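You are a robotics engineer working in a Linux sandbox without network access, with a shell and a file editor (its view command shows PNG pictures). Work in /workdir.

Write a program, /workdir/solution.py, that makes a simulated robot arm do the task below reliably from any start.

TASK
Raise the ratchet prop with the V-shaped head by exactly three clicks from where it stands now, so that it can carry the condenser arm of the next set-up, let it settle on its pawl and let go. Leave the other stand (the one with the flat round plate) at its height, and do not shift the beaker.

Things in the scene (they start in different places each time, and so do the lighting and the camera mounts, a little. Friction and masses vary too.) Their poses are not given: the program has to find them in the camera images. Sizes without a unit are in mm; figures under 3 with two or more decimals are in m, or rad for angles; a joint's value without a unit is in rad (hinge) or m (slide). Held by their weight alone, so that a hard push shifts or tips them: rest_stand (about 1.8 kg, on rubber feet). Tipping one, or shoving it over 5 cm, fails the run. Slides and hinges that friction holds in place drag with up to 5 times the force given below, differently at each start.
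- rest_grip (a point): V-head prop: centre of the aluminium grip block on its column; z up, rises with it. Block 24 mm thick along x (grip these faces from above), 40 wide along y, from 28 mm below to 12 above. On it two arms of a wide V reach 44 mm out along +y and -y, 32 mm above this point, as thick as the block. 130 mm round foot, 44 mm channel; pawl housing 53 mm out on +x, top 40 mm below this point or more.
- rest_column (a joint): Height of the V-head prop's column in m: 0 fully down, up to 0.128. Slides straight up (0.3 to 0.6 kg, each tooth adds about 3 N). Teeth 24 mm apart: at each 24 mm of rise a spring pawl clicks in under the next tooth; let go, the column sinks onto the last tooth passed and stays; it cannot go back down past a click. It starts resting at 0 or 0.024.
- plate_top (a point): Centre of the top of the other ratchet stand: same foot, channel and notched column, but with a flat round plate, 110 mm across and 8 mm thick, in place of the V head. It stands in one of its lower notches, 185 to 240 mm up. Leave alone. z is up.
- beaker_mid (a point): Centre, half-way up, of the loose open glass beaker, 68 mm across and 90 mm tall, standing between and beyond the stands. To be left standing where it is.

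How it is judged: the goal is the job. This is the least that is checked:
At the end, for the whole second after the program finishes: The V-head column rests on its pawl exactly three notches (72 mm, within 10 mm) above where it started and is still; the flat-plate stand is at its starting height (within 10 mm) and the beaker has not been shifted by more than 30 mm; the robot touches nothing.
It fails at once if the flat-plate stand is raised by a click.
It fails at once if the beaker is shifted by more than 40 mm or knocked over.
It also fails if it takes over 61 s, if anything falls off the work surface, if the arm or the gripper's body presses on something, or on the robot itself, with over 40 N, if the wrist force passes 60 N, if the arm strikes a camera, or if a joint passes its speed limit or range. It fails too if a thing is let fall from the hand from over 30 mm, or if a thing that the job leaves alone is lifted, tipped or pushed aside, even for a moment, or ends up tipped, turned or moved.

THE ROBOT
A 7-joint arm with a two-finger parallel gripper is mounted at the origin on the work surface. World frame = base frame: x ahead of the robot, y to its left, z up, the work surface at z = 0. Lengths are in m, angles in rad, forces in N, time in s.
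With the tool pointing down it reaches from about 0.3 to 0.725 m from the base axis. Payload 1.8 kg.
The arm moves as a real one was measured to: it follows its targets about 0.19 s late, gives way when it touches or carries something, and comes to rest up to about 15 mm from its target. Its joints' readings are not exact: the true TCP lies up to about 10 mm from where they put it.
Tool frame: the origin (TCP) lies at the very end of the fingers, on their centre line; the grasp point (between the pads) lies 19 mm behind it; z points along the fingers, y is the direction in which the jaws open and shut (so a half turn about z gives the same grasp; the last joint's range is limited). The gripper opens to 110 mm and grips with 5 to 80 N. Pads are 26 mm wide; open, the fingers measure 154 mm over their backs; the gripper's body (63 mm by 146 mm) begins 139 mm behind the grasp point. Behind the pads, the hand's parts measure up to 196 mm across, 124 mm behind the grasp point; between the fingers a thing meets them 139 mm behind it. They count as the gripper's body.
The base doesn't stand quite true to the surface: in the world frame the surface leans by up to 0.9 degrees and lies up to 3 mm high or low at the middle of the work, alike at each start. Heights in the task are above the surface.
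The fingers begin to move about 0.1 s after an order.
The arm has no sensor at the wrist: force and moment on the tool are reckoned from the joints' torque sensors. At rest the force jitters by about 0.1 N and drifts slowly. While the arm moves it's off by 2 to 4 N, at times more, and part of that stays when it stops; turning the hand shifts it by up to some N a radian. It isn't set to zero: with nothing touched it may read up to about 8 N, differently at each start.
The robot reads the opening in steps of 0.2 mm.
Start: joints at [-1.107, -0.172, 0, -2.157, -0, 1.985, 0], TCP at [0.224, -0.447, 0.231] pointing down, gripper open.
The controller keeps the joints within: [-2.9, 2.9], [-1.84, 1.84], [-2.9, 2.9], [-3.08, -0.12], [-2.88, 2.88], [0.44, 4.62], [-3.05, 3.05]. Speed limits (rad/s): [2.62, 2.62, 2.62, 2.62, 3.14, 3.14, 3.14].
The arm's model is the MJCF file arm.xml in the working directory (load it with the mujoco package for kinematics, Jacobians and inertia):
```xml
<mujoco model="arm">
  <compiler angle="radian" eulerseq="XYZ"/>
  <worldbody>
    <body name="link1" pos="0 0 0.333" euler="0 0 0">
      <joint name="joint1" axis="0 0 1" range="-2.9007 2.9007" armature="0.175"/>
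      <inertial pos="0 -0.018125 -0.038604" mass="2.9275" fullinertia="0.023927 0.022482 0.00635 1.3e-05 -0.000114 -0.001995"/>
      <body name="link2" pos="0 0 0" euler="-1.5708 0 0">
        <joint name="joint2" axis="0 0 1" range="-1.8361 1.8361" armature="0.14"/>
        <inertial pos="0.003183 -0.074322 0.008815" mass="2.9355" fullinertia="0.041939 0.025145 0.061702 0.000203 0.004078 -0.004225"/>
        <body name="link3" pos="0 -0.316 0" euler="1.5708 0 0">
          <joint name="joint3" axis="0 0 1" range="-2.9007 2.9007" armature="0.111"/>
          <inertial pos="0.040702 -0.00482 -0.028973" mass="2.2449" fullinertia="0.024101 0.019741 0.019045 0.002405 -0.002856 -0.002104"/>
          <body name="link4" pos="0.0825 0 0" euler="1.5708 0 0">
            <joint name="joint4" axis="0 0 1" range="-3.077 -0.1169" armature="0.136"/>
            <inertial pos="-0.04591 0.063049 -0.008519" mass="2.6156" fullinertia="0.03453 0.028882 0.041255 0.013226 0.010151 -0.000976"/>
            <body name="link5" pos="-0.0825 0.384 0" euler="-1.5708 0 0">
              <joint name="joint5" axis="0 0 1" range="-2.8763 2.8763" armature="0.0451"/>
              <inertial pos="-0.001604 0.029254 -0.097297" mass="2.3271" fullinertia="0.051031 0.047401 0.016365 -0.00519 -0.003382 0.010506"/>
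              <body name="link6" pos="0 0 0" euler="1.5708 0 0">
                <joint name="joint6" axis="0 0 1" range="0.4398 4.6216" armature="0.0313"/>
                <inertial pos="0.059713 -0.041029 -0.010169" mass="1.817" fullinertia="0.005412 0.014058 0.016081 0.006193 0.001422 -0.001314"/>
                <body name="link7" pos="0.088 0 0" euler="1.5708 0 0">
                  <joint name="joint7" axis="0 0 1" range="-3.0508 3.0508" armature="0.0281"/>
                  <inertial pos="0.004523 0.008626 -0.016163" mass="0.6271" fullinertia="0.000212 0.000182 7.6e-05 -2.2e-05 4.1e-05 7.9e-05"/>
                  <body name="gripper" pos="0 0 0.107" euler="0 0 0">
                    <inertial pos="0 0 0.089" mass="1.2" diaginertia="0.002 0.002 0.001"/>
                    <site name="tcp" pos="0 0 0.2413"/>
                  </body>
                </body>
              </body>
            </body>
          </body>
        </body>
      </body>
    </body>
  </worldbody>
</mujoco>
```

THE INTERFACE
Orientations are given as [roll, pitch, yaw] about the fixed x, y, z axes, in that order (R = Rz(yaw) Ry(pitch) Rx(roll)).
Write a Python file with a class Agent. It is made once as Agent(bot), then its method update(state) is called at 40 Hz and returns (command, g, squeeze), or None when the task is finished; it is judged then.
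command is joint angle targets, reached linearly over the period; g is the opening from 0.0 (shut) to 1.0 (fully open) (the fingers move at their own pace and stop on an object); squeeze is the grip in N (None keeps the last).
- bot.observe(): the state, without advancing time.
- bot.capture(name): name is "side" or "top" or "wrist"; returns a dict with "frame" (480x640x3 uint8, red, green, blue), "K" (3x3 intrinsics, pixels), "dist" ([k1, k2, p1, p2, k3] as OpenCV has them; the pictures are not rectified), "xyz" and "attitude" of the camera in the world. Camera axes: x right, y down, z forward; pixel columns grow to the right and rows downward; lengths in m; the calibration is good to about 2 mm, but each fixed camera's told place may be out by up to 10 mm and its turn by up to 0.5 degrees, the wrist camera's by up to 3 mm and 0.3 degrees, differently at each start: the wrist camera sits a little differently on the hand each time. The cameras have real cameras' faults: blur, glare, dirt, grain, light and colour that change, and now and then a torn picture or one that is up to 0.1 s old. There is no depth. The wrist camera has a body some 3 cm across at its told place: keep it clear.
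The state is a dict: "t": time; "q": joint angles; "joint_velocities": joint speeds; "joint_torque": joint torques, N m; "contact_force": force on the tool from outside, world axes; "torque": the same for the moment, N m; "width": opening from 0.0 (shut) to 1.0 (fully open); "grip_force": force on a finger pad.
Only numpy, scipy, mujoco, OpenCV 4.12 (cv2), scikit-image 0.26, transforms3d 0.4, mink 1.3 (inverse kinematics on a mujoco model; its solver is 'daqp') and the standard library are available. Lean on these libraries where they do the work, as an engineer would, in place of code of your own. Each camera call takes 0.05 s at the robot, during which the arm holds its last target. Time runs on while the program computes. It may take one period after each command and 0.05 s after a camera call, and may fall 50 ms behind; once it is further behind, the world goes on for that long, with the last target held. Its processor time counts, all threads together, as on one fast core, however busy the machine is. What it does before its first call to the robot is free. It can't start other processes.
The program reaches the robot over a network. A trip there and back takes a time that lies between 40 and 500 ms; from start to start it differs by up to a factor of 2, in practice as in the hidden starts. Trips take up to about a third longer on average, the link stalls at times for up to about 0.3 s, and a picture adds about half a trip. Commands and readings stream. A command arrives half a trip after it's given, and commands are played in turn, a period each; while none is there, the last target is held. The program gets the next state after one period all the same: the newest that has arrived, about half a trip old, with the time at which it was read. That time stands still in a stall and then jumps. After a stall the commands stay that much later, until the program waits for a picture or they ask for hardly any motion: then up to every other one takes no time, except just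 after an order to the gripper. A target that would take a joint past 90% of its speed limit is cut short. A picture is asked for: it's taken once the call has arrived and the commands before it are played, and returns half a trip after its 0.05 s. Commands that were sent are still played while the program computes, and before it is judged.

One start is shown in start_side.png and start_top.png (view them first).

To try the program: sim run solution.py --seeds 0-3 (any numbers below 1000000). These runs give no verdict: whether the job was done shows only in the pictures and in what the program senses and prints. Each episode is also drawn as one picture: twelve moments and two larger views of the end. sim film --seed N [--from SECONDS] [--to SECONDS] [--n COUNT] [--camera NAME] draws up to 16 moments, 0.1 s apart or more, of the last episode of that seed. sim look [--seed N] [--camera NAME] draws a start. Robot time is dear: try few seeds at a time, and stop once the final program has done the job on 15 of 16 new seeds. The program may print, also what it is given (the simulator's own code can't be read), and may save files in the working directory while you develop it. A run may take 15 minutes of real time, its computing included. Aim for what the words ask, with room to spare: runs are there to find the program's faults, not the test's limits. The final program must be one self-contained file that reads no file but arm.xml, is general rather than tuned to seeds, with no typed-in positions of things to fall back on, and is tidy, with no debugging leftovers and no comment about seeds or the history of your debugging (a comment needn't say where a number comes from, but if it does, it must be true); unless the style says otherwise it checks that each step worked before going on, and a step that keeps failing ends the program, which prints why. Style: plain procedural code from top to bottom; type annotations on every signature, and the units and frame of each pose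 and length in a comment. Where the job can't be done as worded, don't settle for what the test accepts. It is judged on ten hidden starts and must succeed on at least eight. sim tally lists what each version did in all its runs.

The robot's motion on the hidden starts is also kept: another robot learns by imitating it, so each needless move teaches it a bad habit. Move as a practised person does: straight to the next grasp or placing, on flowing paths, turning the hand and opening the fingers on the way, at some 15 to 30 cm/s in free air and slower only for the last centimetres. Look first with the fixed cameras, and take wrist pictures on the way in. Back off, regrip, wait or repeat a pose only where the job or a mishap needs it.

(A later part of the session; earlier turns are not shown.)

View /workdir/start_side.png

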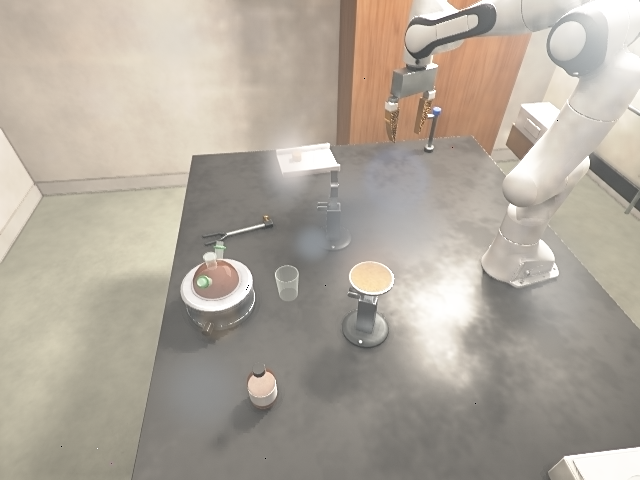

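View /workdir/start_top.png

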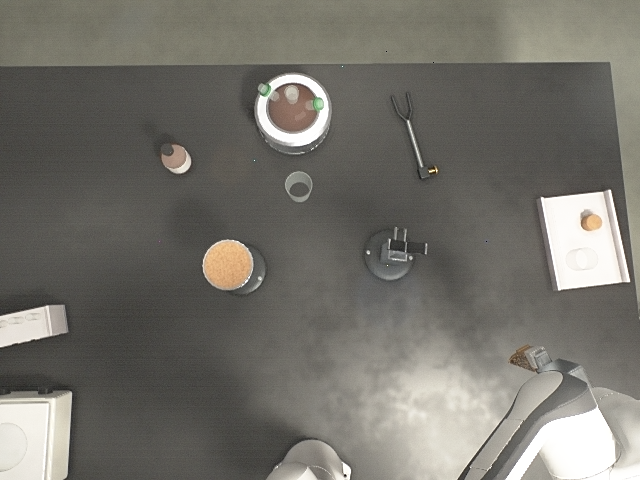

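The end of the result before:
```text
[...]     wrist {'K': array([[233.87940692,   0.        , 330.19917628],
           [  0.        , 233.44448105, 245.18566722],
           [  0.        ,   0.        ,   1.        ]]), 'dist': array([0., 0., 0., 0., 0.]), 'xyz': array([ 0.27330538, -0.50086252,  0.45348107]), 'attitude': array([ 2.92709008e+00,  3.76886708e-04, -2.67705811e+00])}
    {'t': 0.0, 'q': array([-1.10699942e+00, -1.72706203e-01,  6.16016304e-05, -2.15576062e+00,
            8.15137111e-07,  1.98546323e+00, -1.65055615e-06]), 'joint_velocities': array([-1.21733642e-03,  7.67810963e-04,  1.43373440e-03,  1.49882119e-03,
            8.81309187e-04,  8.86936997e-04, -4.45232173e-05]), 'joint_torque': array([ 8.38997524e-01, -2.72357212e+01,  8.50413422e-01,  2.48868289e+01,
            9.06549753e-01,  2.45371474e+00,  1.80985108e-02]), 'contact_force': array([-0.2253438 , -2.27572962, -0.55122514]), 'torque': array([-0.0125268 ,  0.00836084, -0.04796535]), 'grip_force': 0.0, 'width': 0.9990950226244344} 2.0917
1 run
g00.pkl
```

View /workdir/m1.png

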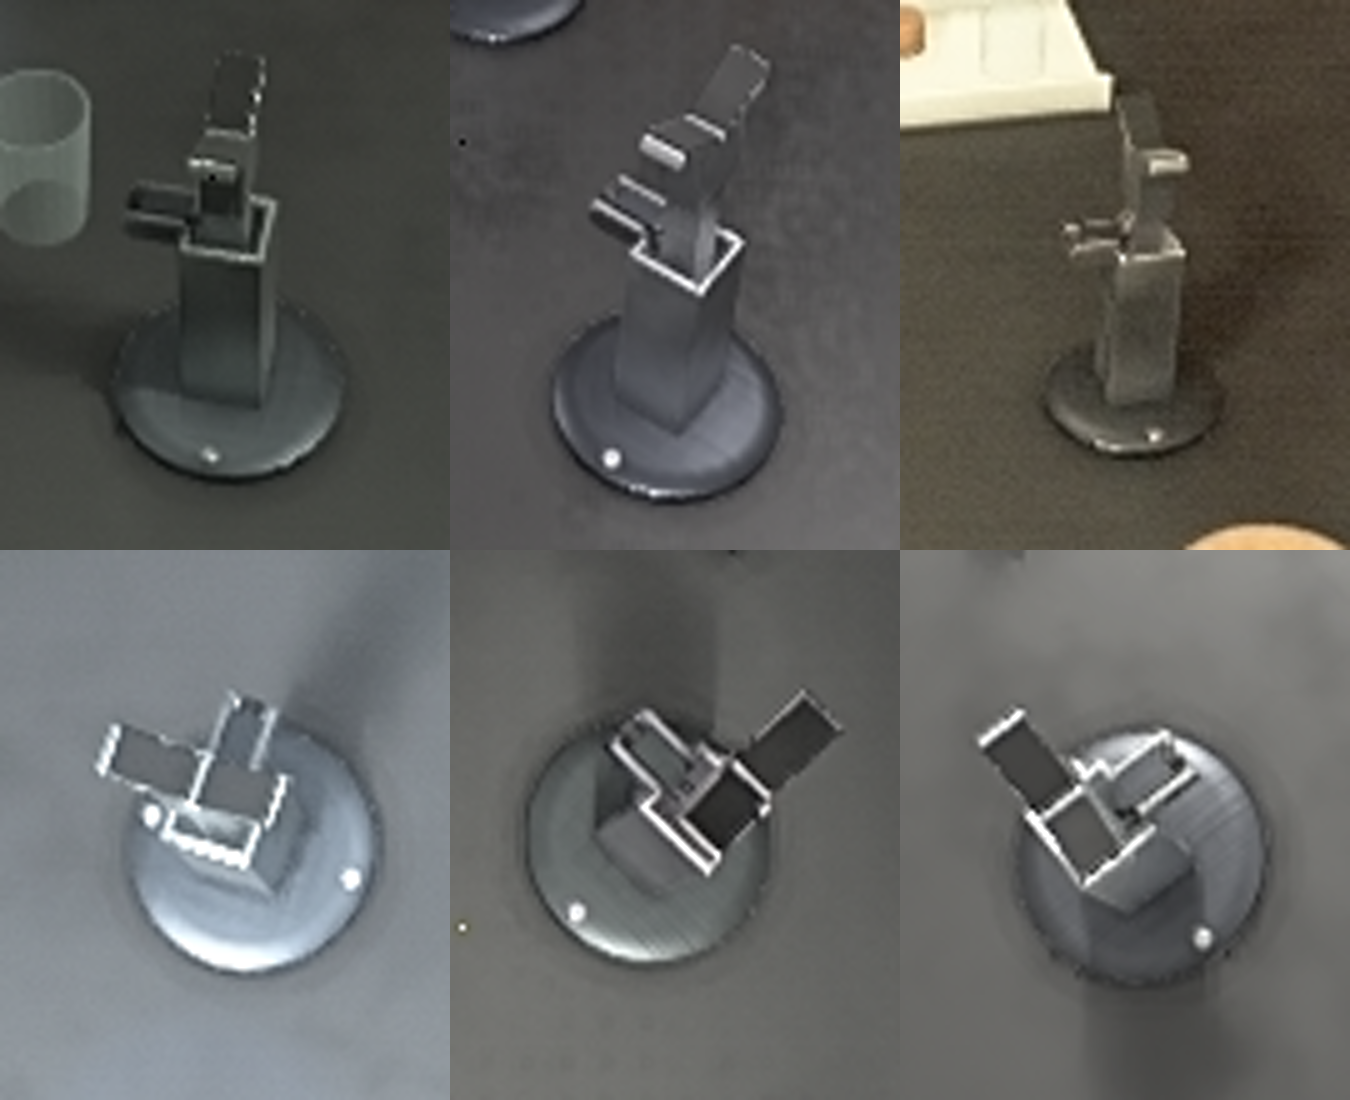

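```bash
cd /workdir; cat > dev/survey.py <<'E'
import pickle,numpy as np,mujoco
from scipy.spatial.transform import Rotation as Ro
m=mujoco.MjModel.from_xml_path('arm.xml');d=mujoco.MjData(m)
def fk(q):
    d.qpos[:]=q;mujoco.mj_kinematics(m,d);mujoco.mj_comPos(m,d);return d.site_xpos[0].copy(),d.site_xmat[0].reshape(3,3).copy()
def ik(p,R,q):
    q=q.copy();J=np.zeros((6,7))
    for i in range(30):
        a,B=fk(q);e=np.r_[p-a,Ro.from_matrix(R@B.T).as_rotvec()]
        if np.abs(e).max()<1e-5:break
        mujoco.mj_jacSite(m,d,J[:3],J[3:],0);q+=J.T@np.linalg.solve(J@J.T+1e-4*np.eye(6),e)
    return q
def rot(yaw,tilt=0,roll=0): return Ro.from_euler('xyz',[np.pi+np.radians(roll),np.radians(tilt),np.radians(yaw)])
class Agent:
    def __init__(s,bot): s.bot=bot;s.g=s.run();s.log=[];s.pics=[]
    def update(s,st):
        s.st=st;c=next(s.g,None);s.log.append((st,c))
        if c is None: pickle.dump((s.log,s.pics),open('data/survey.pkl','wb'))
        return c
    def run(s):
        c=s.bot.capture('top');R=Ro.from_euler('xyz',c['attitude']).as_matrix()
        r=R@np.linalg.solve(c['K'],[255,230,1]);P=c['xyz']+r*(0.008-c['xyz'][2])/r[2];P[2]=0;print(P)
        s.pics+=[(c,s.st),(s.bot.capture('side'),s.st)]
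        q=s.st['q'].copy();p,R=fk(q);R=Ro.from_matrix(R)
        W=[(p+[.03,.05,.11],R,1,0),(P+[0,-.05,.33],rot(-105),1,1),(P+[0,0,.29],rot(-105),1,1),(P+[0,0,.29],rot(-105),.55,1),(P+[0,0,.29],rot(-105),.22,1),
           (P+[0,-.10,.27],rot(-105,-10),1,1),(P+[-.03,-.11,.17],rot(-105,0),1,1),(P+[-.13,-.1,.17],rot(-50,0),1,1),(P+[-.15,.03,.15],rot(-15,0),1,1),
           (P+[-.15,.03,.10],rot(-15,-20),1,1),(P+[-.12,-.10,.10],rot(40,-35),1,1),(P+[-.04,-.12,.14],rot(75,-25),1,1),(P+[-.04,-.12,.3],rot(75,0),1,0),(P+[.09,0,.29],rot(0,0),1,1)]
        for p1,R1,g,pic in W:
            rv=(R1*R.inv()).as_rotvec();n=int(40*max(.3,np.linalg.norm(p1-p)/.18+.3,np.linalg.norm(rv)/.7))
            for i in range(n):
                u=(i+1)/n;u=u**3*(10-15*u+6*u*u)
                q=ik(p+(p1-p)*u,(Ro.from_rotvec(rv*u)*R).as_matrix(),q);yield q,g,20
            p,R=p1,R1
            if pic:
                for i in range(36): yield q,g,20
                c=s.bot.capture('wrist');s.pics.append((c,s.bot.observe()))
E
sim run dev/survey.py --seeds 1; python -c "
import pickle,cv2,numpy as np
l,p=pickle.load(open('data/survey.pkl','rb'))
f=[c['frame'][...,::-1] for c,_ in p[2:]]
cv2.imwrite('m1.png',np.vstack([np.hstack(f[3*r:3*r+3]) for r in range(4)]))"
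```

View /workdir/m1.png

```text
seed 1: ran (33.49 s)
  peaks (forces smoothed over 0.04 s; joint_speed as a share of its limit): {'wrist_N': 3.2, 'joint_speed': 0.82}
  printed:
    [0.57803668 0.16887172 0.        ]
seed 1 drawn, picture: /workdir/pics/film_2_1.png
1 run
```

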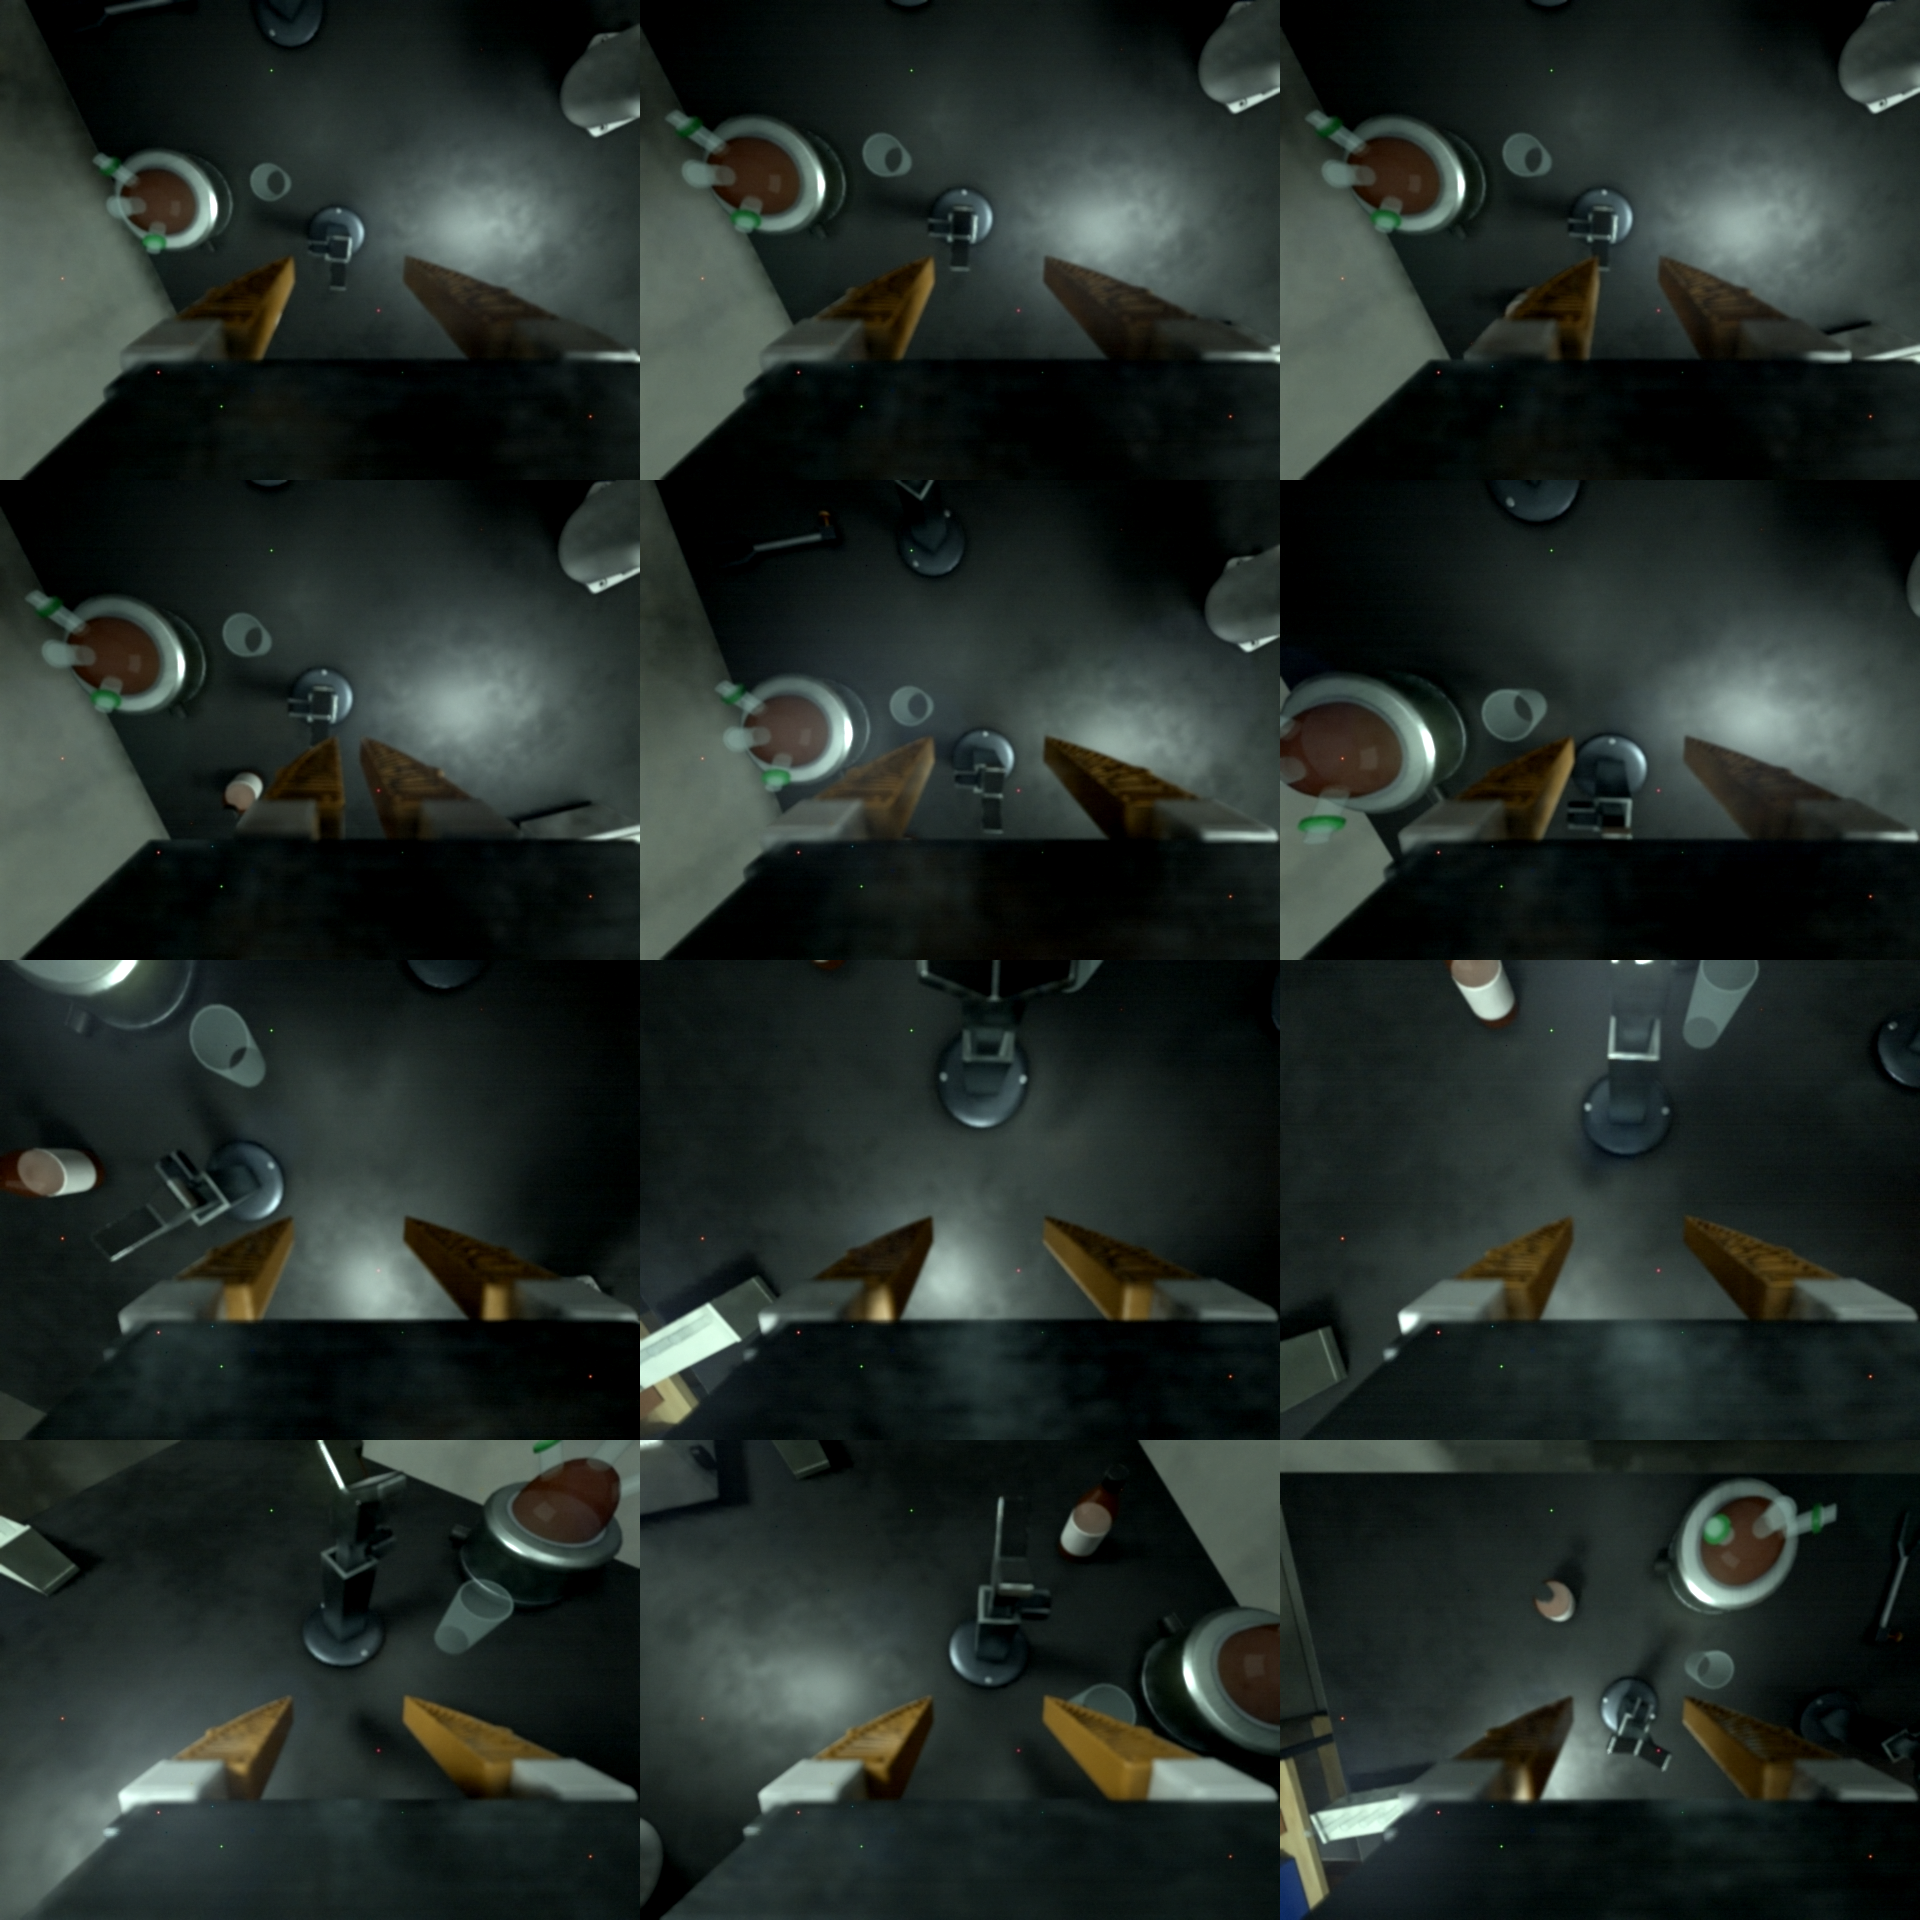

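```bash
cd /workdir; python -c "import matplotlib" ; cat > dev/a1.py <<'E'
import sys;sys.path.insert(0,'dev')
from survey import *
import cv2
np.set_printoptions(precision=1,suppress=True,linewidth=200)
l,p=pickle.load(open('data/survey.pkl','rb'))
T=np.array([s['t'] for s,c in l])
for c,s in p[2:]:
    a,R=fk(s['q']);Rc=Ro.from_euler('xyz',c['attitude']).as_matrix()
    i=np.searchsorted(T,s['t']-.1)-2;qc=l[i][1][0];b,B=fk(qc)
    print(round(s['t'],2),R.T@(c['xyz']-a)*1e3,Ro.from_matrix(R.T@Rc).as_rotvec(degrees=True),'err',(a-b)*1e3,Ro.from_matrix(R@B.T).as_rotvec(degrees=True),(s['q']-qc)*1e3,s['contact_force'],round(s['width'],3))
for s,c in l[:330:5]:
    print(round(s['t'],3),fk(c[0])[0]*1e3,(fk(s['q'])[0]-fk(c[0])[0])*1e3,(s['q']-c[0])*1e3,s['contact_force'],round(s['width'],3))
P=np.array([.578,.169,.16]);o=[]
for k in [0,1,2,3,6,8,9,10,11,12,13,7]:
    c=p[k][0];Rc=Ro.from_euler('xyz',c['attitude']).as_matrix();u=c['K']@Rc.T@(P-c['xyz']);z=u[2];u=u[:2]/u[2]
    sc=480/(.2*c['K'][0,0]/z)
    im=cv2.warpAffine(c['frame'][...,::-1],np.array([[sc,0,240-sc*u[0]],[0,sc,240-sc*u[1]]]),(480,480),flags=cv2.INTER_CUBIC)
    o.append((255*(im/255.)**(.6 if k>1 else 1)).astype('u1'))
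cv2.imwrite('m1.png',np.vstack([np.hstack(o[4*r:4*r+4]) for r in range(3)]))
E
python dev/a1.py
```

View /workdir/m1.png

```text
6.54 [  70.1  -20.3 -221.2] [-9.7 -9.8 89.6] err [ 2.7 -0.9 -1.3] [ 0.4 -0.9  0.4] [-11.4 -23.   -7.6 -23.4  23.6  30.1 -25. ] [-3.  -2.5  0.1] 0.999
8.46 [  70.1  -20.3 -221.2] [-9.7 -9.8 89.6] err [-6.  -0.7  2. ] [0.3 0.9 0.5] [ -0.7  -7.3  -5.5   3.6  18.5 -18.8 -19.3] [-1.4 -2.2  0.4] 0.999
10.07 [  70.1  -20.3 -221.2] [-9.7 -9.8 89.6] err [-6.  -0.7  2. ] [0.3 0.9 0.5] [ -0.7  -7.3  -5.5   3.6  18.5 -18.8 -19.3] [-1.5 -2.2  0.5] 0.55
11.7 [  70.1  -20.3 -221.2] [-9.7 -9.8 89.6] err [-6.  -0.7  2. ] [0.3 0.9 0.5] [ -0.7  -7.3  -5.5   3.6  18.5 -18.8 -19.3] [-1.4 -2.3  0.5] 0.219
13.78 [  70.1  -20.3 -221.2] [-9.7 -9.8 89.6] err [5.6 4.8 0.7] [ 1.3 -0.8 -0.9] [-1.8  4.3 -2.2  5.5 15.  16.6  9.4] [-1.1 -1.2 -0.3] 0.999
15.98 [  70.1  -20.3 -221.2] [-9.7 -9.8 89.6] err [1.8 0.6 1.5] [-0.1  0.8 -0.3] [  9.8  31.5  -1.3  29.6 -29.1 -27.8  27.1] [-1.9 -2.8 -1.4] 0.999
18.64 [  70.1  -20.3 -221.2] [-9.7 -9.8 89.6] err [ 3.  -2.3  1.7] [-0.5  0.8 -0.4] [-18.1  24.1  14.7  28.1 -26.7 -18.1  24. ] [ 0.8  0.2 -0.4] 0.999
20.94 [  70.1  -20.3 -221.2] [-9.7 -9.8 89.6] err [-3.7 -1.5  1.3] [-0.2  0.3 -1. ] [ -3.8 -13.9   2.3  -2.8   9.7 -13.2   9.6] [ 1.  -0.9 -1.1] 0.999
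22.82 [  70.1  -20.3 -221.2] [-9.7 -9.8 89.6] err [-0.8  2.6 -1.3] [-0.3  1.   0.8] [ -4.5  18.4  -2.5  15.7 -21.4 -16.7  -2.7] [ 0.3  0.4 -0.1] 0.999
25.54 [  70.1  -20.3 -221.2] [-9.7 -9.8 89.6] err [ 5.1 -6.3 -0.2] [-0.8 -0.2 -1.1] [-3.5 18.2 12.5  7.7 17.8 16.3  1.7] [-0.1  1.   0.6] 0.999
27.7 [  70.1  -20.3 -221.2] [-9.7 -9.8 89.6] err [ 2.5 -3.9 -1.2] [-0.9 -0.5 -0.8] [ -8.3 -10.6  13.3 -10.4 -21.3  28.8  23.1] [-1.4  2.  -0.6] 0.999
32.08 [  70.1  -20.3 -221.2] [-9.7 -9.8 89.6] err [ 3.7 -2.9  0.6] [-0.3 -1.1  0.9] [  7.1 -20.2   8.5 -29.3 -22.4  34.8 -12. ] [ 0.2  0.4 -0.8] 0.999
0.0 [ 224.  -447.8  232.1] [-0. -0. -0.] [-0.  0. -0. -0. -0.  0. -0.] [-0.2 -2.3 -0.6] 0.999
0.742 [ 224.9 -446.4  235.3] [-0.9 -1.4 -3.1] [-1.2  4.6 -1.6 -3.2 -0.3  7.8 -2.6] [-0.3 -2.3 -0.4] 0.999
0.867 [ 228.2 -440.8  247.5] [ -4.2  -7.  -15.4] [ -5.7  21.7  -7.7 -16.9  -1.6  38.6 -12.7] [-0.3 -2.2 -0.5] 0.999
0.975 [ 234.1 -431.   269. ] [-10.1 -16.8 -36.9] [-13.5  48.5 -18.5 -44.2  -4.2  92.7 -30.3] [-0.3 -2.2 -0.7] 0.999
1.15 [ 241.2 -419.2  295. ] [-16.5 -28.8 -62.3] [-22.8  75.5 -30.8 -82.1  -7.9 158.7 -51.7] [-0.5 -2.  -1.3] 0.999
1.267 [ 247.7 -408.3  319. ] [-20.2 -40.6 -82.1] [ -31.1   91.8  -38.8 -118.1  -11.7  218.   -71.6] [-0.5 -2.2 -1.1] 0.999
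1.35 [ 252.1 -400.9  335.3] [-22.3 -45.7 -91.6] [ -35.2   95.1  -42.2 -139.3  -14.4  242.5  -82.5] [-0.5 -3.  -1.3] 0.999
1.525 [ 253.9 -398.   341.7] [-16.1 -35.9 -68.4] [ -27.3   66.7  -28.9 -108.8  -15.5  180.1  -65.2] [ 0.4 -2.3 -1.2] 0.999
1.625 [ 254.  -397.8  342.1] [-10.5 -26.8 -46. ] [-19.2  42.9 -17.5 -76.7 -15.6 127.2 -47.6] [ 0.8 -1.5 -0.6] 0.999
1.767 [ 254.3 -397.3  342.1] [ -4.1 -15.6 -16.8] [ -9.1  13.4  -4.  -33.7 -15.8  63.6 -26.7] [ 0.  -1.5 -0.2] 0.999
1.892 [ 255.6 -395.3  342.1] [ -2.1 -11.6  -1.4] [ -5.4   0.6   0.2  -8.7 -16.5  33.1 -22. ] [-0.2 -1.3  0.5] 0.999
2.0 [ 258.2 -391.1  342. ] [ -4.2 -14.7   2.7] [ -7.1   3.1  -4.2   3.5 -18.5  25.9 -33.1] [ 0.  -1.4  0.8] 0.999
2.125 [ 262.6 -384.1  341.8] [ -8.7 -21.4   2.7] [-11.5  14.1 -13.9  13.9 -22.   25.  -55.2] [-0.1 -2.  -0.4] 0.999
2.275 [ 269.  -373.9  341.6] [-14.9 -31.    2.8] [-17.9  28.8 -27.7  28.1 -26.7  24.  -84.5] [-0.3 -1.9 -0.3] 0.999
2.392 [ 277.5 -360.4  341.2] [-21.6 -42.8   2.9] [ -26.    47.4  -43.5   45.5  -32.9   23.1 -120.4] [-0.5 -1.5 -0.6] 0.999
2.492 [ 288.1 -343.4  340.8] [-28.9 -56.8   3. ] [ -34.7   68.8  -62.6   65.   -41.5   22.2 -162.9] [-1.3 -1.3 -0.8] 0.999
2.642 [ 300.9 -323.   340.4] [-33.  -69.3   2.9] [ -40.9   90.3  -78.8   83.1  -50.2   20.3 -197.1] [-0.8 -1.7 -0.7] 0.999
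2.775 [ 315.6 -299.5  339.8] [-38.1 -81.6   2.9] [ -46.9  104.5  -97.5   92.8  -61.4   20.3 -235.7] [-1.2 -1.8 -1.1] 0.999
2.85 [ 332.1 -273.3  339.2] [ -48.9 -100.2    3.4] [ -57.7  117.2 -128.5  100.2  -77.6   21.7 -297.7] [-0.7 -2.1 -0.7] 0.999
2.95 [ 350.1 -244.6  338.5] [ -58.2 -116.2    4. ] [ -66.7  119.8 -157.7   97.   -92.7   22.3 -352.9] [-1.9 -2.5 -0.4] 0.999
3.142 [ 369.3 -214.   337.8] [ -55.9 -114.6    4.6] [ -63.7   96.8 -162.3   71.2  -95.2   20.6 -354.3] [-0.2 -1.1 -0.7] 0.999
3.275 [ 389.3 -182.1  337.1] [ -58.2 -118.9    5.1] [ -62.6   75.  -177.3   45.6  -99.7   19.5 -377.4] [-0.3 -2.5 -0.6] 0.999
3.392 [ 409.8 -149.3  336.3] [ -62.  -125.     5.5] [ -60.6   48.8 -196.4   15.8 -101.6   17.9 -407.5] [-1.  -2.6 -0.1] 0.999
3.517 [ 430.5 -116.4  335.5] [ -63.7 -127.2    5.6] [ -54.1   15.3 -210.9  -19.1  -95.3   15.3 -426.8] [ 0.2 -0.9 -1.2] 0.999
3.65 [450.8 -83.9 334.8] [ -63.3 -125.1    5.4] [ -43.1  -23.  -219.6  -56.1  -79.7   12.3 -433.5] [-0.8 -2.7 -0.5] 0.999
3.767 [470.6 -52.5 334. ] [ -66.2 -124.7    3.6] [ -31.6  -65.4 -234.4  -98.1  -58.5    8.6 -450.4] [-1.1 -0.4 -2.1] 0.999
3.892 [489.3 -22.6 333.3] [ -68.5 -120.     1. ] [ -18.3 -112.8 -243.3 -140.7  -27.3    4.2 -456. ] [-0.8 -2.2  0.5] 0.999
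4.017 [506.7   5.2 332.7] [ -70.1 -114.5    0.7] [  -8.3 -165.8 -249.3 -177.1   12.    -0.2 -458.5] [-1.6 -1.7 -0.8] 0.999
4.142 [522.5  30.4 332.1] [ -70.3 -109.1    1.6] [  -2.2 -217.7 -255.2 -204.2   57.    -3.6 -463.6] [-1.  -1.4 -0.9] 0.999
4.275 [536.5  52.6 331.6] [ -67.6 -101.1    1.9] [  -5.3 -261.3 -251.4 -218.8  107.9   -4.8 -456.7] [-1.3 -2.2 -0.3] 0.999
4.383 [548.4  71.7 331.1] [-65.5 -93.3   1.5] [ -19.2 -302.3 -247.  -231.3  167.7   -2.6 -462.8] [-2.3 -1.5 -1.6] 0.999
4.517 [558.2  87.3 330.7] [-58.9 -76.5   0.6] [ -44.9 -321.2 -211.6 -225.7  218.3    4.3 -432.6] [-1.  -2.6 -1.2] 0.999
4.625 [565.9  99.5 330.5] [-54.3 -67.2   0.1] [ -77.3 -330.7 -172.8 -220.7  242.6   14.9 -407.1] [-1.5 -2.7 -0.1] 0.999
4.758 [571.5 108.4 330.2] [-46.1 -54.8  -0.2] [-107.3 -305.2 -113.2 -196.9  230.9   23.8 -343.2] [-1.4 -1.6  0. ] 0.999
4.9 [575.1 114.2 330.1] [-36.  -42.5   0.3] [-117.6 -254.2  -60.2 -163.1  191.2   30.1 -263.6] [-1.6 -2.2  0.5] 0.999
5.008 [577.1 117.4 330. ] [-28.  -33.7   0.8] [-110.1 -209.1  -33.6 -136.6  155.    33.9 -206. ] [-1.5 -2.8 -0.4] 0.999
5.133 [577.9 118.7 330. ] [-18.2 -23.    0.9] [ -85.5 -151.7  -16.6 -103.   110.2   35.4 -141.8] [-0.9 -1.5  0.6] 0.999
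5.25 [578.  118.9 330. ] [-10.3 -14.4   0.3] [ -59.1 -104.1   -9.9  -75.    75.1   35.6  -93.6] [-1.6 -0.8  0.1] 0.999
5.383 [578.  118.9 330. ] [-3.5 -7.2 -0.8] [-34.8 -63.7  -7.8 -51.3  47.4  35.6 -56.6] [-1.7 -1.7  0.3] 0.999
5.5 [578.  118.9 330. ] [ 0.1 -3.3 -1.7] [-21.3 -41.4  -7.6 -37.9  33.5  35.2 -38.1] [-2.  -2.6  0.1] 0.999
5.642 [578.  118.9 330. ] [ 2.  -1.3 -2.1] [-13.8 -27.6  -7.6 -28.8  26.   33.  -28.3] [-2.4 -2.4 -0. ] 0.999
5.758 [578.  118.9 330. ] [ 2.5 -1.  -1.9] [-12.1 -23.7  -7.6 -25.5  24.2  31.5 -26. ] [-2.5 -2.5  0.2] 0.999
5.892 [578.  118.9 330. ] [ 2.7 -1.  -1.5] [-11.8 -23.   -7.6 -24.   23.8  30.6 -25.5] [-2.7 -2.6  0.1] 0.999
6.0 [578.  118.9 330. ] [ 2.7 -1.  -1.3] [-11.6 -23.   -7.6 -23.5  23.7  30.2 -25.3] [-3.1 -2.6  0.2] 0.999
6.117 [578.  118.9 330. ] [ 2.7 -0.9 -1.3] [-11.5 -23.   -7.6 -23.4  23.6  30.1 -25.1] [-2.8 -2.5  0.2] 0.999
6.633 [578.  120.3 328.9] [ 2.7 -2.3 -0.1] [-13.6 -24.3  -8.1 -21.3  24.7  27.5 -28.2] [-2.9 -2.4  0.1] 0.999
6.767 [578.  130.3 320.8] [  2.7 -12.3   7.9] [-29.5 -34.  -11.7  -7.3  33.9   9.5 -50.8] [-2.9 -2.5  0.2] 0.999
6.875 [578.  147.5 307.1] [  2.7 -29.5  21.6] [-59.6 -54.5 -16.   13.2  53.  -19.7 -91.3] [-3.  -2.4  0.1] 0.999
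7.008 [578.  162.6 295. ] [  2.6 -44.1  33.5] [ -88.2  -75.5  -17.3   28.    72.4  -44.  -126.7] [-2.5 -3.2  0.6] 0.999
7.117 [578.  168.7 290.2] [  1.9 -46.2  36.6] [ -93.   -79.5  -15.7   33.    76.3  -53.3 -131.1] [-2.6 -3.9  0.8] 0.999
7.242 [578.  168.9 290. ] [ -1.2 -35.   30.3] [ -70.4  -63.6  -11.5   30.3   62.9  -53.5 -101.7] [-2.2 -3.5  0.1] 0.999
7.35 [578.  168.9 290. ] [ -3.9 -21.2  20.6] [-43.2 -44.9  -7.8  20.8  46.7 -43.8 -68.1] [-2.  -3.1  0.2] 0.999
7.517 [578.  168.9 290. ] [-6.1 -3.7  6.6] [ -8.5 -19.1  -5.5   5.6  26.4 -23.4 -28.5] [-2.8 -1.  -0.3] 0.999
7.625 [578.  168.9 290. ] [-6.7 -0.2  3. ] [ -0.8 -10.4  -5.5   3.6  21.3 -20.1 -20.1] [-1.8 -1.4 -0.5] 0.999
7.692 [578.  168.9 290. ] [-6.4 -0.3  2.3] [ -0.7  -8.4  -5.5   3.6  20.1 -19.4 -19.5] [-1.5 -2.4 -0.2] 0.999
7.867 [578.  168.9 290. ] [-6.  -0.7  2. ] [ -0.7  -7.3  -5.5   3.6  18.6 -18.9 -19.3] [-1.4 -2.1  0.3] 0.999
7.992 [578.  168.9 290. ] [-6.  -0.7  2. ] [ -0.7  -7.3  -5.5   3.6  18.6 -18.8 -19.3] [-1.2 -2.2  0.4] 0.999
8.483 [578.  168.9 290. ] [-6.  -0.7  2. ] [ -0.7  -7.3  -5.5   3.6  18.5 -18.8 -19.3] [-1.4 -2.2  0.3] 0.999
8.617 [578.  168.9 290. ] [-6.  -0.7  2. ] [ -0.7  -7.3  -5.5   3.6  18.5 -18.8 -19.3] [-1.5 -2.2  0.4] 0.999
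8.75 [578.  168.9 290. ] [-6.  -0.7  2. ] [ -0.7  -7.3  -5.5   3.6  18.5 -18.8 -19.3] [-1.4 -2.2  0.5] 0.999
8.867 [578.  168.9 290. ] [-6.  -0.7  2. ] [ -0.7  -7.3  -5.5   3.6  18.5 -18.8 -19.3] [-1.5 -2.2  0.5] 0.793
8.992 [578.  168.9 290. ] [-6.  -0.7  2. ] [ -0.7  -7.3  -5.5   3.6  18.5 -18.8 -19.3] [-1.4 -2.   0.4] 0.569
9.125 [578.  168.9 290. ] [-6.  -0.7  2. ] [ -0.7  -7.3  -5.5   3.6  18.5 -18.8 -19.3] [-1.6 -2.1  0.4] 0.552
9.225 [578.  168.9 290. ] [-6.  -0.7  2. ] [ -0.7  -7.3  -5.5   3.6  18.5 -18.8 -19.3] [-1.4 -2.1  0.4] 0.55
9.358 [578.  168.9 290. ] [-6.  -0.7  2. ] [ -0.7  -7.3  -5.5   3.6  18.5 -18.8 -19.3] [-1.5 -2.2  0.4] 0.55
9.5 [578.  168.9 290. ] [-6.  -0.7  2. ] [ -0.7  -7.3  -5.5   3.6  18.5 -18.8 -19.3] [-1.4 -2.1  0.4] 0.55
Traceback (most recent call last):
  File "<string>", line 1, in <module>
    import matplotlib
ModuleNotFoundError: No module named 'matplotlib'
```

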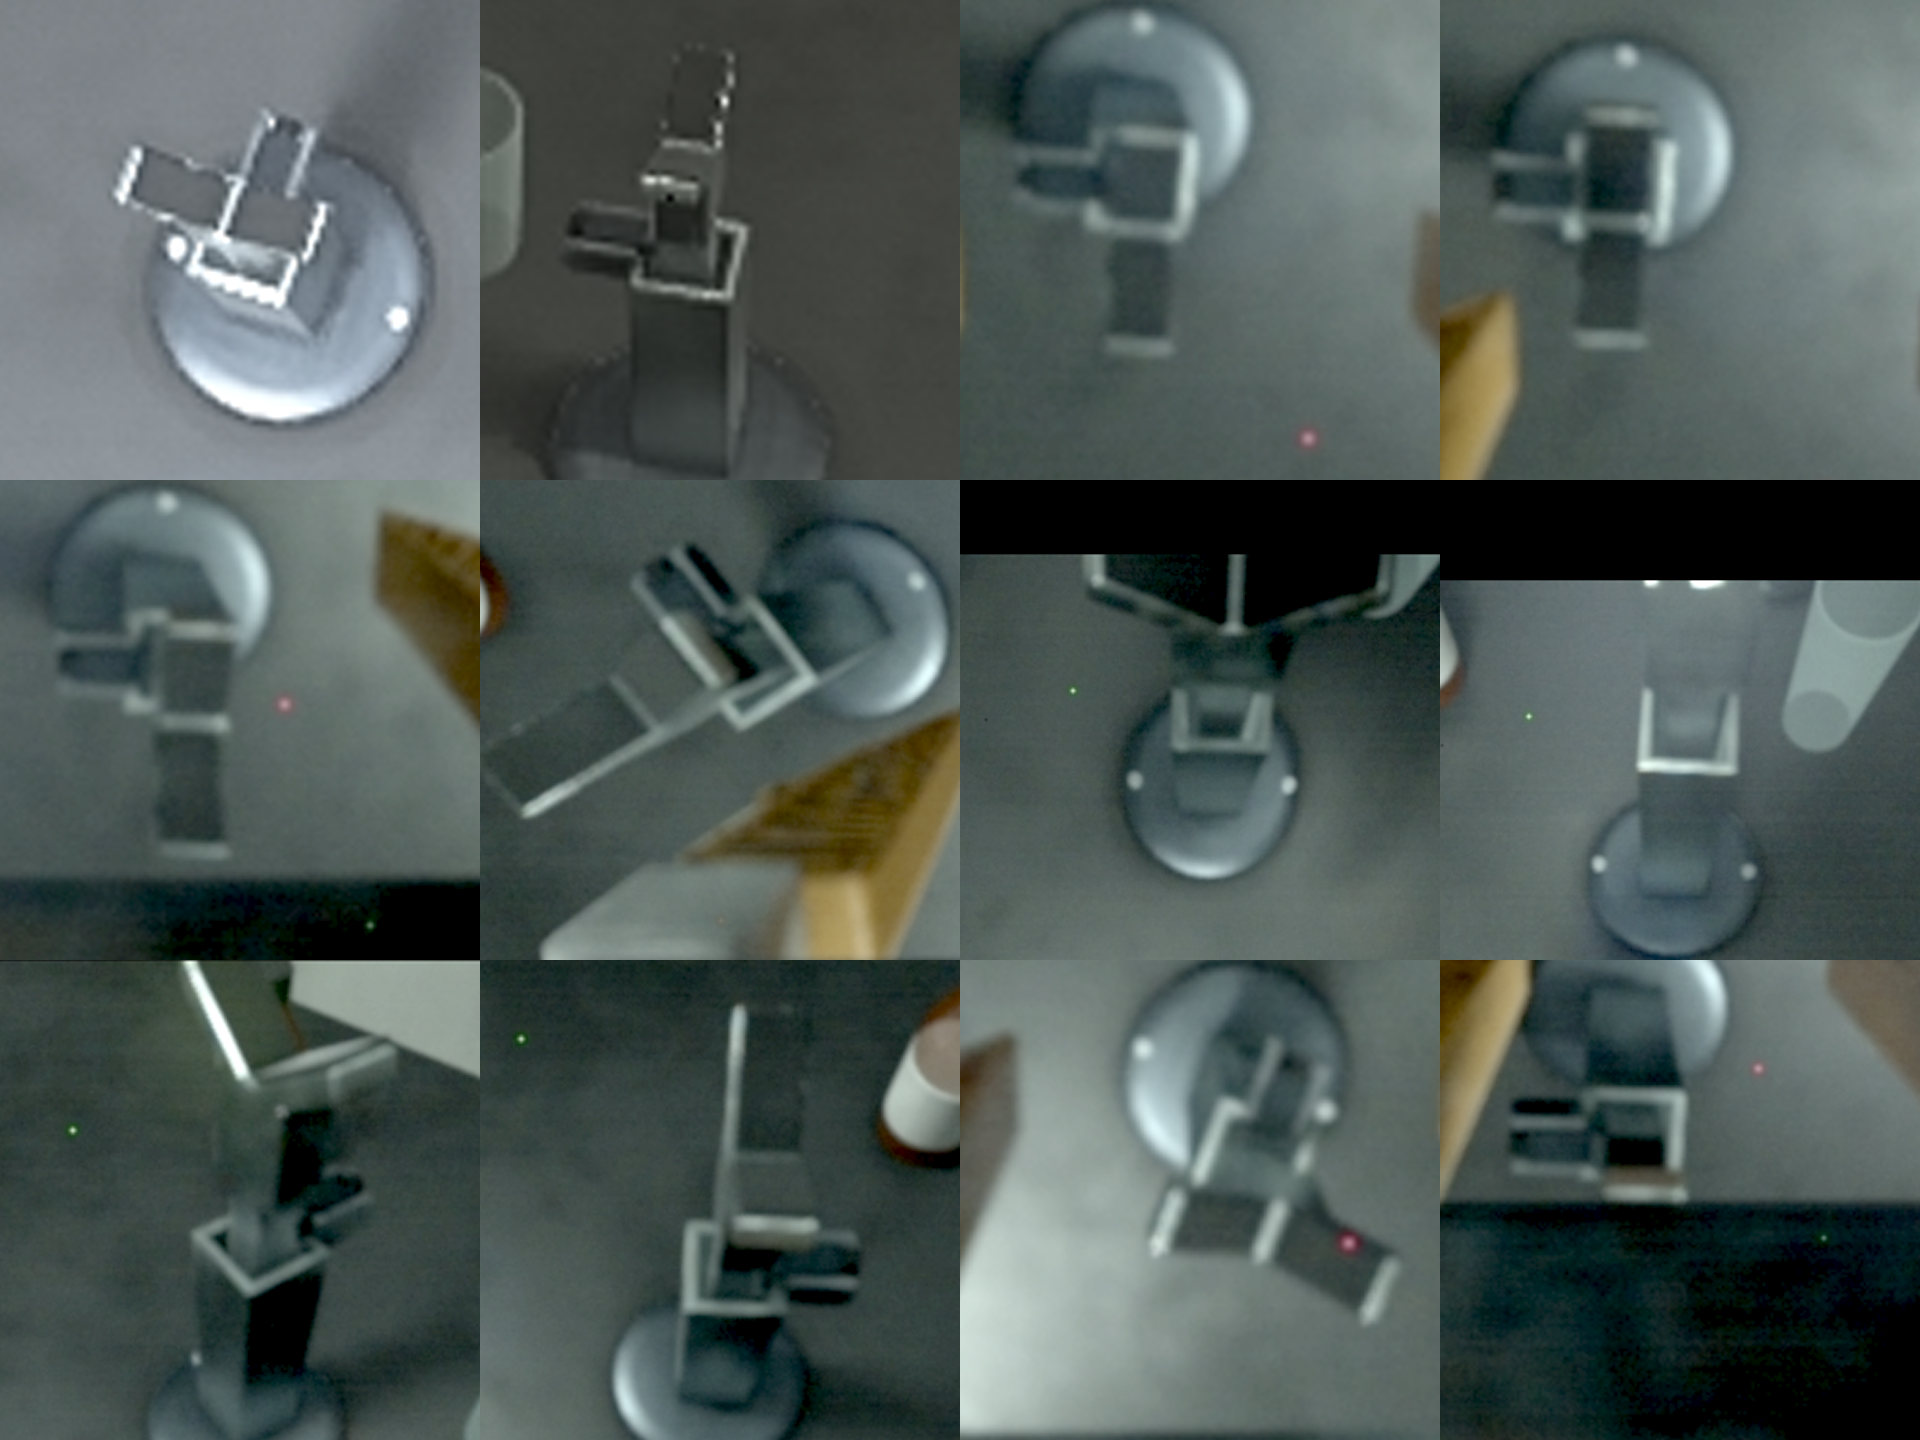

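```bash
cd /workdir; cat > dev/a2.py <<'E'
import sys;sys.path.insert(0,'dev')
from survey import *
import cv2
from scipy.optimize import least_squares
np.set_printoptions(precision=1,suppress=True,linewidth=200)
l,p=pickle.load(open('data/survey.pkl','rb'))
O=[dict(bp=(178,246),bm=(398,318),vp=(128,174),vc=(230,205),vm=(315,232),rmp=(195,268),rmm=(283,300),cp=(270,113),cm=(313,128)),
dict(vp=(670,183),vc=(692,146),vm=(703,49),rmp=(729,295),rpp=(635,284),rmm=(743,229),cm=(570,207),cp=(566,237)),
dict(bm=(1141,22),vp=(1139,347),vm=(1152,133),rpp=(1092,222),cm=(1016,150)),
dict(bm=(1626,55),vp=(1610,340),vm=(1620,115),vc=(1617,222),rpp=(1572,232),rmp=(1660,236),rmm=(1666,147),cm=(1495,158),cp=(1495,210)),
dict(bm=(166,502),vp=(193,851),vc=(195,722),vm=(200,629),rpp=(133,705),rpm=(135,617)),
dict(bm=(917,580),vc=(636,703),rmm=(808,680),rmp=(742,722),rpm=(752,600),vm=(692,652),cp=(636,580),cm=(675,552)),
dict(bp=(1134,779),bm=(1289,785),rmp=(1180,744),rmm=(1263,746)),
dict(bp=(1599,863),bm=(1748,872),rmp=(1644,765),rmm=(1732,768)),
dict(bp=(196,1358),rmp=(198,1240),rmm=(251,1290),rpm=(325,1252)),
dict(vm=(775,1225),vc=(770,1158),rmm=(690,1306),rmp=(692,1226)),
dict(bp=(1143,1048),bm=(1326,1110),vp=(1166,1222),vc=(1272,1230),vm=(1380,1290),rpp=(1228,1105),cp=(1274,1042))]
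P=np.array([.578,.169,.16]);V=[]
for i,k in enumerate([0,1,2,3,6,8,9,10,11,12,13]):
    c=p[k][0];Rc=Ro.from_euler('xyz',c['attitude']).as_matrix();u=c['K']@Rc.T@(P-c['xyz']);z=u[2];u=u[:2]/u[2]
    sc=480/(.2*c['K'][0,0]/z)
    V.append((c,Rc,{n:(np.array(v)%480-240)/sc+u for n,v in O[i].items()}))
def res(x):
    X,Y,a,by,bz,vy,vz,cz,r,rz,px,py,pz,vx=x[:14]
    M=dict(bp=(0,by,bz),bm=(0,-by,bz),vp=(vx,vy,vz),vm=(vx,-vy,vz),vc=(vx,0,cz),rmp=(-r,r,rz),rmm=(-r,-r,rz),rpp=(r,r,rz),rpm=(r,-r,rz),cp=(px,py,pz),cm=(px,-py,pz))
    R=Ro.from_euler('z',a,degrees=True);o=[]
    for i,(c,Rc,ob) in enumerate(V):
        dx=x[14+3*i:17+3*i];o+=list(dx/(15 if i<2 else 5))
        for n,u in ob.items():
            w=Rc.T@((R.apply(M[n])+[X,Y,0]+dx)/1e3-c['xyz']);o+=list(cv2.projectPoints(w[None],np.zeros(3),np.zeros(3),c['K'],c['dist'])[0].ravel()-u)
    return np.array(o)
s=least_squares(res,np.r_[578,169,-15,50,12,44,220,205,20,140,53,10,150,0,np.zeros(33)])
print(dict(zip('X,Y,a,by,bz,vy,vz,cz,r,rz,px,py,pz,vx'.split(','),s.x[:14].round(1).tolist())));print(s.x[14:].reshape(-1,3),s.fun.std())
np.set_printoptions(precision=2)
T=np.array([s['t'] for s,c in l])
for kx in (400,750):
  print(kx)
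  for c,s in p[2:]:
    i=np.searchsorted(T,s['t']-.1)-2;qc=l[i][1][0];fk(s['q']);J=np.zeros((6,7));mujoco.mj_jacSite(m,d,J[:3],J[3:],0)
    K=np.diag([40,30,50,25,35,25,10])+J.T@np.diag([kx]*3+[15]*3)@J
    print(K@(qc-s['q']),np.sign((s['q']-l[i-22][0]['q']).round(3)))
E
python dev/a2.py
```

```text
{'X': 591.4, 'Y': 150.7, 'a': -17.8, 'by': 57.1, 'bz': 9.8, 'vy': 38.7, 'vz': 224.4, 'cz': 205.9, 'r': 20.1, 'rz': 136.5, 'px': 52.8, 'py': 10.7, 'pz': 144.2, 'vx': 0.3}
[[-8.6 16.7 -4.2]
 [-3.3 -2.  -7.3]
 [ 5.2 -7.3  1.8]
 [ 6.9 -5.1  1.5]
 [ 4.6 -4.5  0.6]
 [-1.9  3.4 -0.4]
 [ 2.5  1.1 -2.6]
 [ 3.1  6.  -1. ]
 [-7.1  9.4  2.7]
 [-7.9  0.7 -2.9]
 [-4.1 -5.4  1.5]] 0.6929931806384972
400
[ 0.74  0.62  0.66  0.25 -0.61 -1.28  0.34] [ 1.  1.  0.  1. -1. -1.  1.]
[-0.39  0.19 -0.18  0.59 -1.04  1.4   0.34] [ 1.  1.  0. -1. -1.  1.  1.]
[-0.38  0.19 -0.18  0.58 -1.04  1.4   0.33] [0. 0. 0. 0. 0. 0. 0.]
[-0.38  0.19 -0.18  0.59 -1.04  1.4   0.34] [0. 0. 0. 0. 0. 0. 0.]
[-0.64 -0.03 -0.76 -1.43 -1.13 -1.71 -0.34] [ 0.  1. -1.  0. -1. -1. -1.]
[-0.32 -0.82  0.13 -1.15  0.97  0.6  -0.36] [-1. -1.  0. -1.  1.  1. -1.]
[ 1.36 -0.33 -0.13 -1.22  1.22  0.14 -0.36] [ 1. -1. -1. -1.  1.  0. -1.]
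[ 0.37  0.33  0.06  0.79 -0.4   0.92 -0.36] [ 1.  1.  1.  1.  0.  1. -1.]
[-0.52 -1.07 -0.57 -0.39  0.83  0.67  0.27] [ 1. -1.  1. -1.  1.  1.  1.]
[ 1.71 -0.73  0.34 -1.8  -0.79 -1.75 -0.15] [ 1. -1. -1.  0. -1. -1. -1.]
[ 1.4  -0.08  0.39 -0.35  0.98 -1.58 -0.34] [ 1.  1. -1.  1.  1. -1. -1.]
[ 0.47  0.9   0.43  0.17  1.28 -1.66  0.35] [-1.  1.  0.  1.  1. -1.  1.]
750
[ 1.08  0.47  1.03  0.18 -0.4  -1.52  0.34] [ 1.  1.  0.  1. -1. -1.  1.]
[-0.62  0.38 -0.48  0.98 -1.26  2.04  0.34] [ 1.  1.  0. -1. -1.  1.  1.]
[-0.62  0.38 -0.48  0.98 -1.26  2.04  0.33] [0. 0. 0. 0. 0. 0. 0.]
[-0.62  0.38 -0.48  0.98 -1.26  2.04  0.34] [0. 0. 0. 0. 0. 0. 0.]
[-1.47  0.11 -1.63 -2.26 -1.4  -2.59 -0.34] [ 0.  1. -1.  0. -1. -1. -1.]
[-0.33 -0.61  0.09 -1.68  0.98  0.33 -0.36] [-1. -1.  0. -1.  1.  1. -1.]
[ 1.81  0.09  0.37 -1.88  1.42 -0.31 -0.36] [ 1. -1. -1. -1.  1.  0. -1.]
[ 0.34  0.29  0.02  1.3  -0.34  1.37 -0.36] [ 1.  1.  1.  1.  0.  1. -1.]
[-0.95 -1.34 -0.95 -0.54  0.75  0.7   0.27] [ 1. -1.  1. -1.  1.  1.  1.]
[ 2.83 -0.8   1.04 -3.08 -0.84 -2.68 -0.15] [ 1. -1. -1.  0. -1. -1. -1.]
[ 2.15 -0.32  1.14 -0.74  1.15 -2.07 -0.34] [ 1.  1. -1.  1.  1. -1. -1.]
[ 1.32  1.02  1.23 -0.02  1.63 -2.09  0.35] [-1.  1.  0.  1.  1. -1.  1.]
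```

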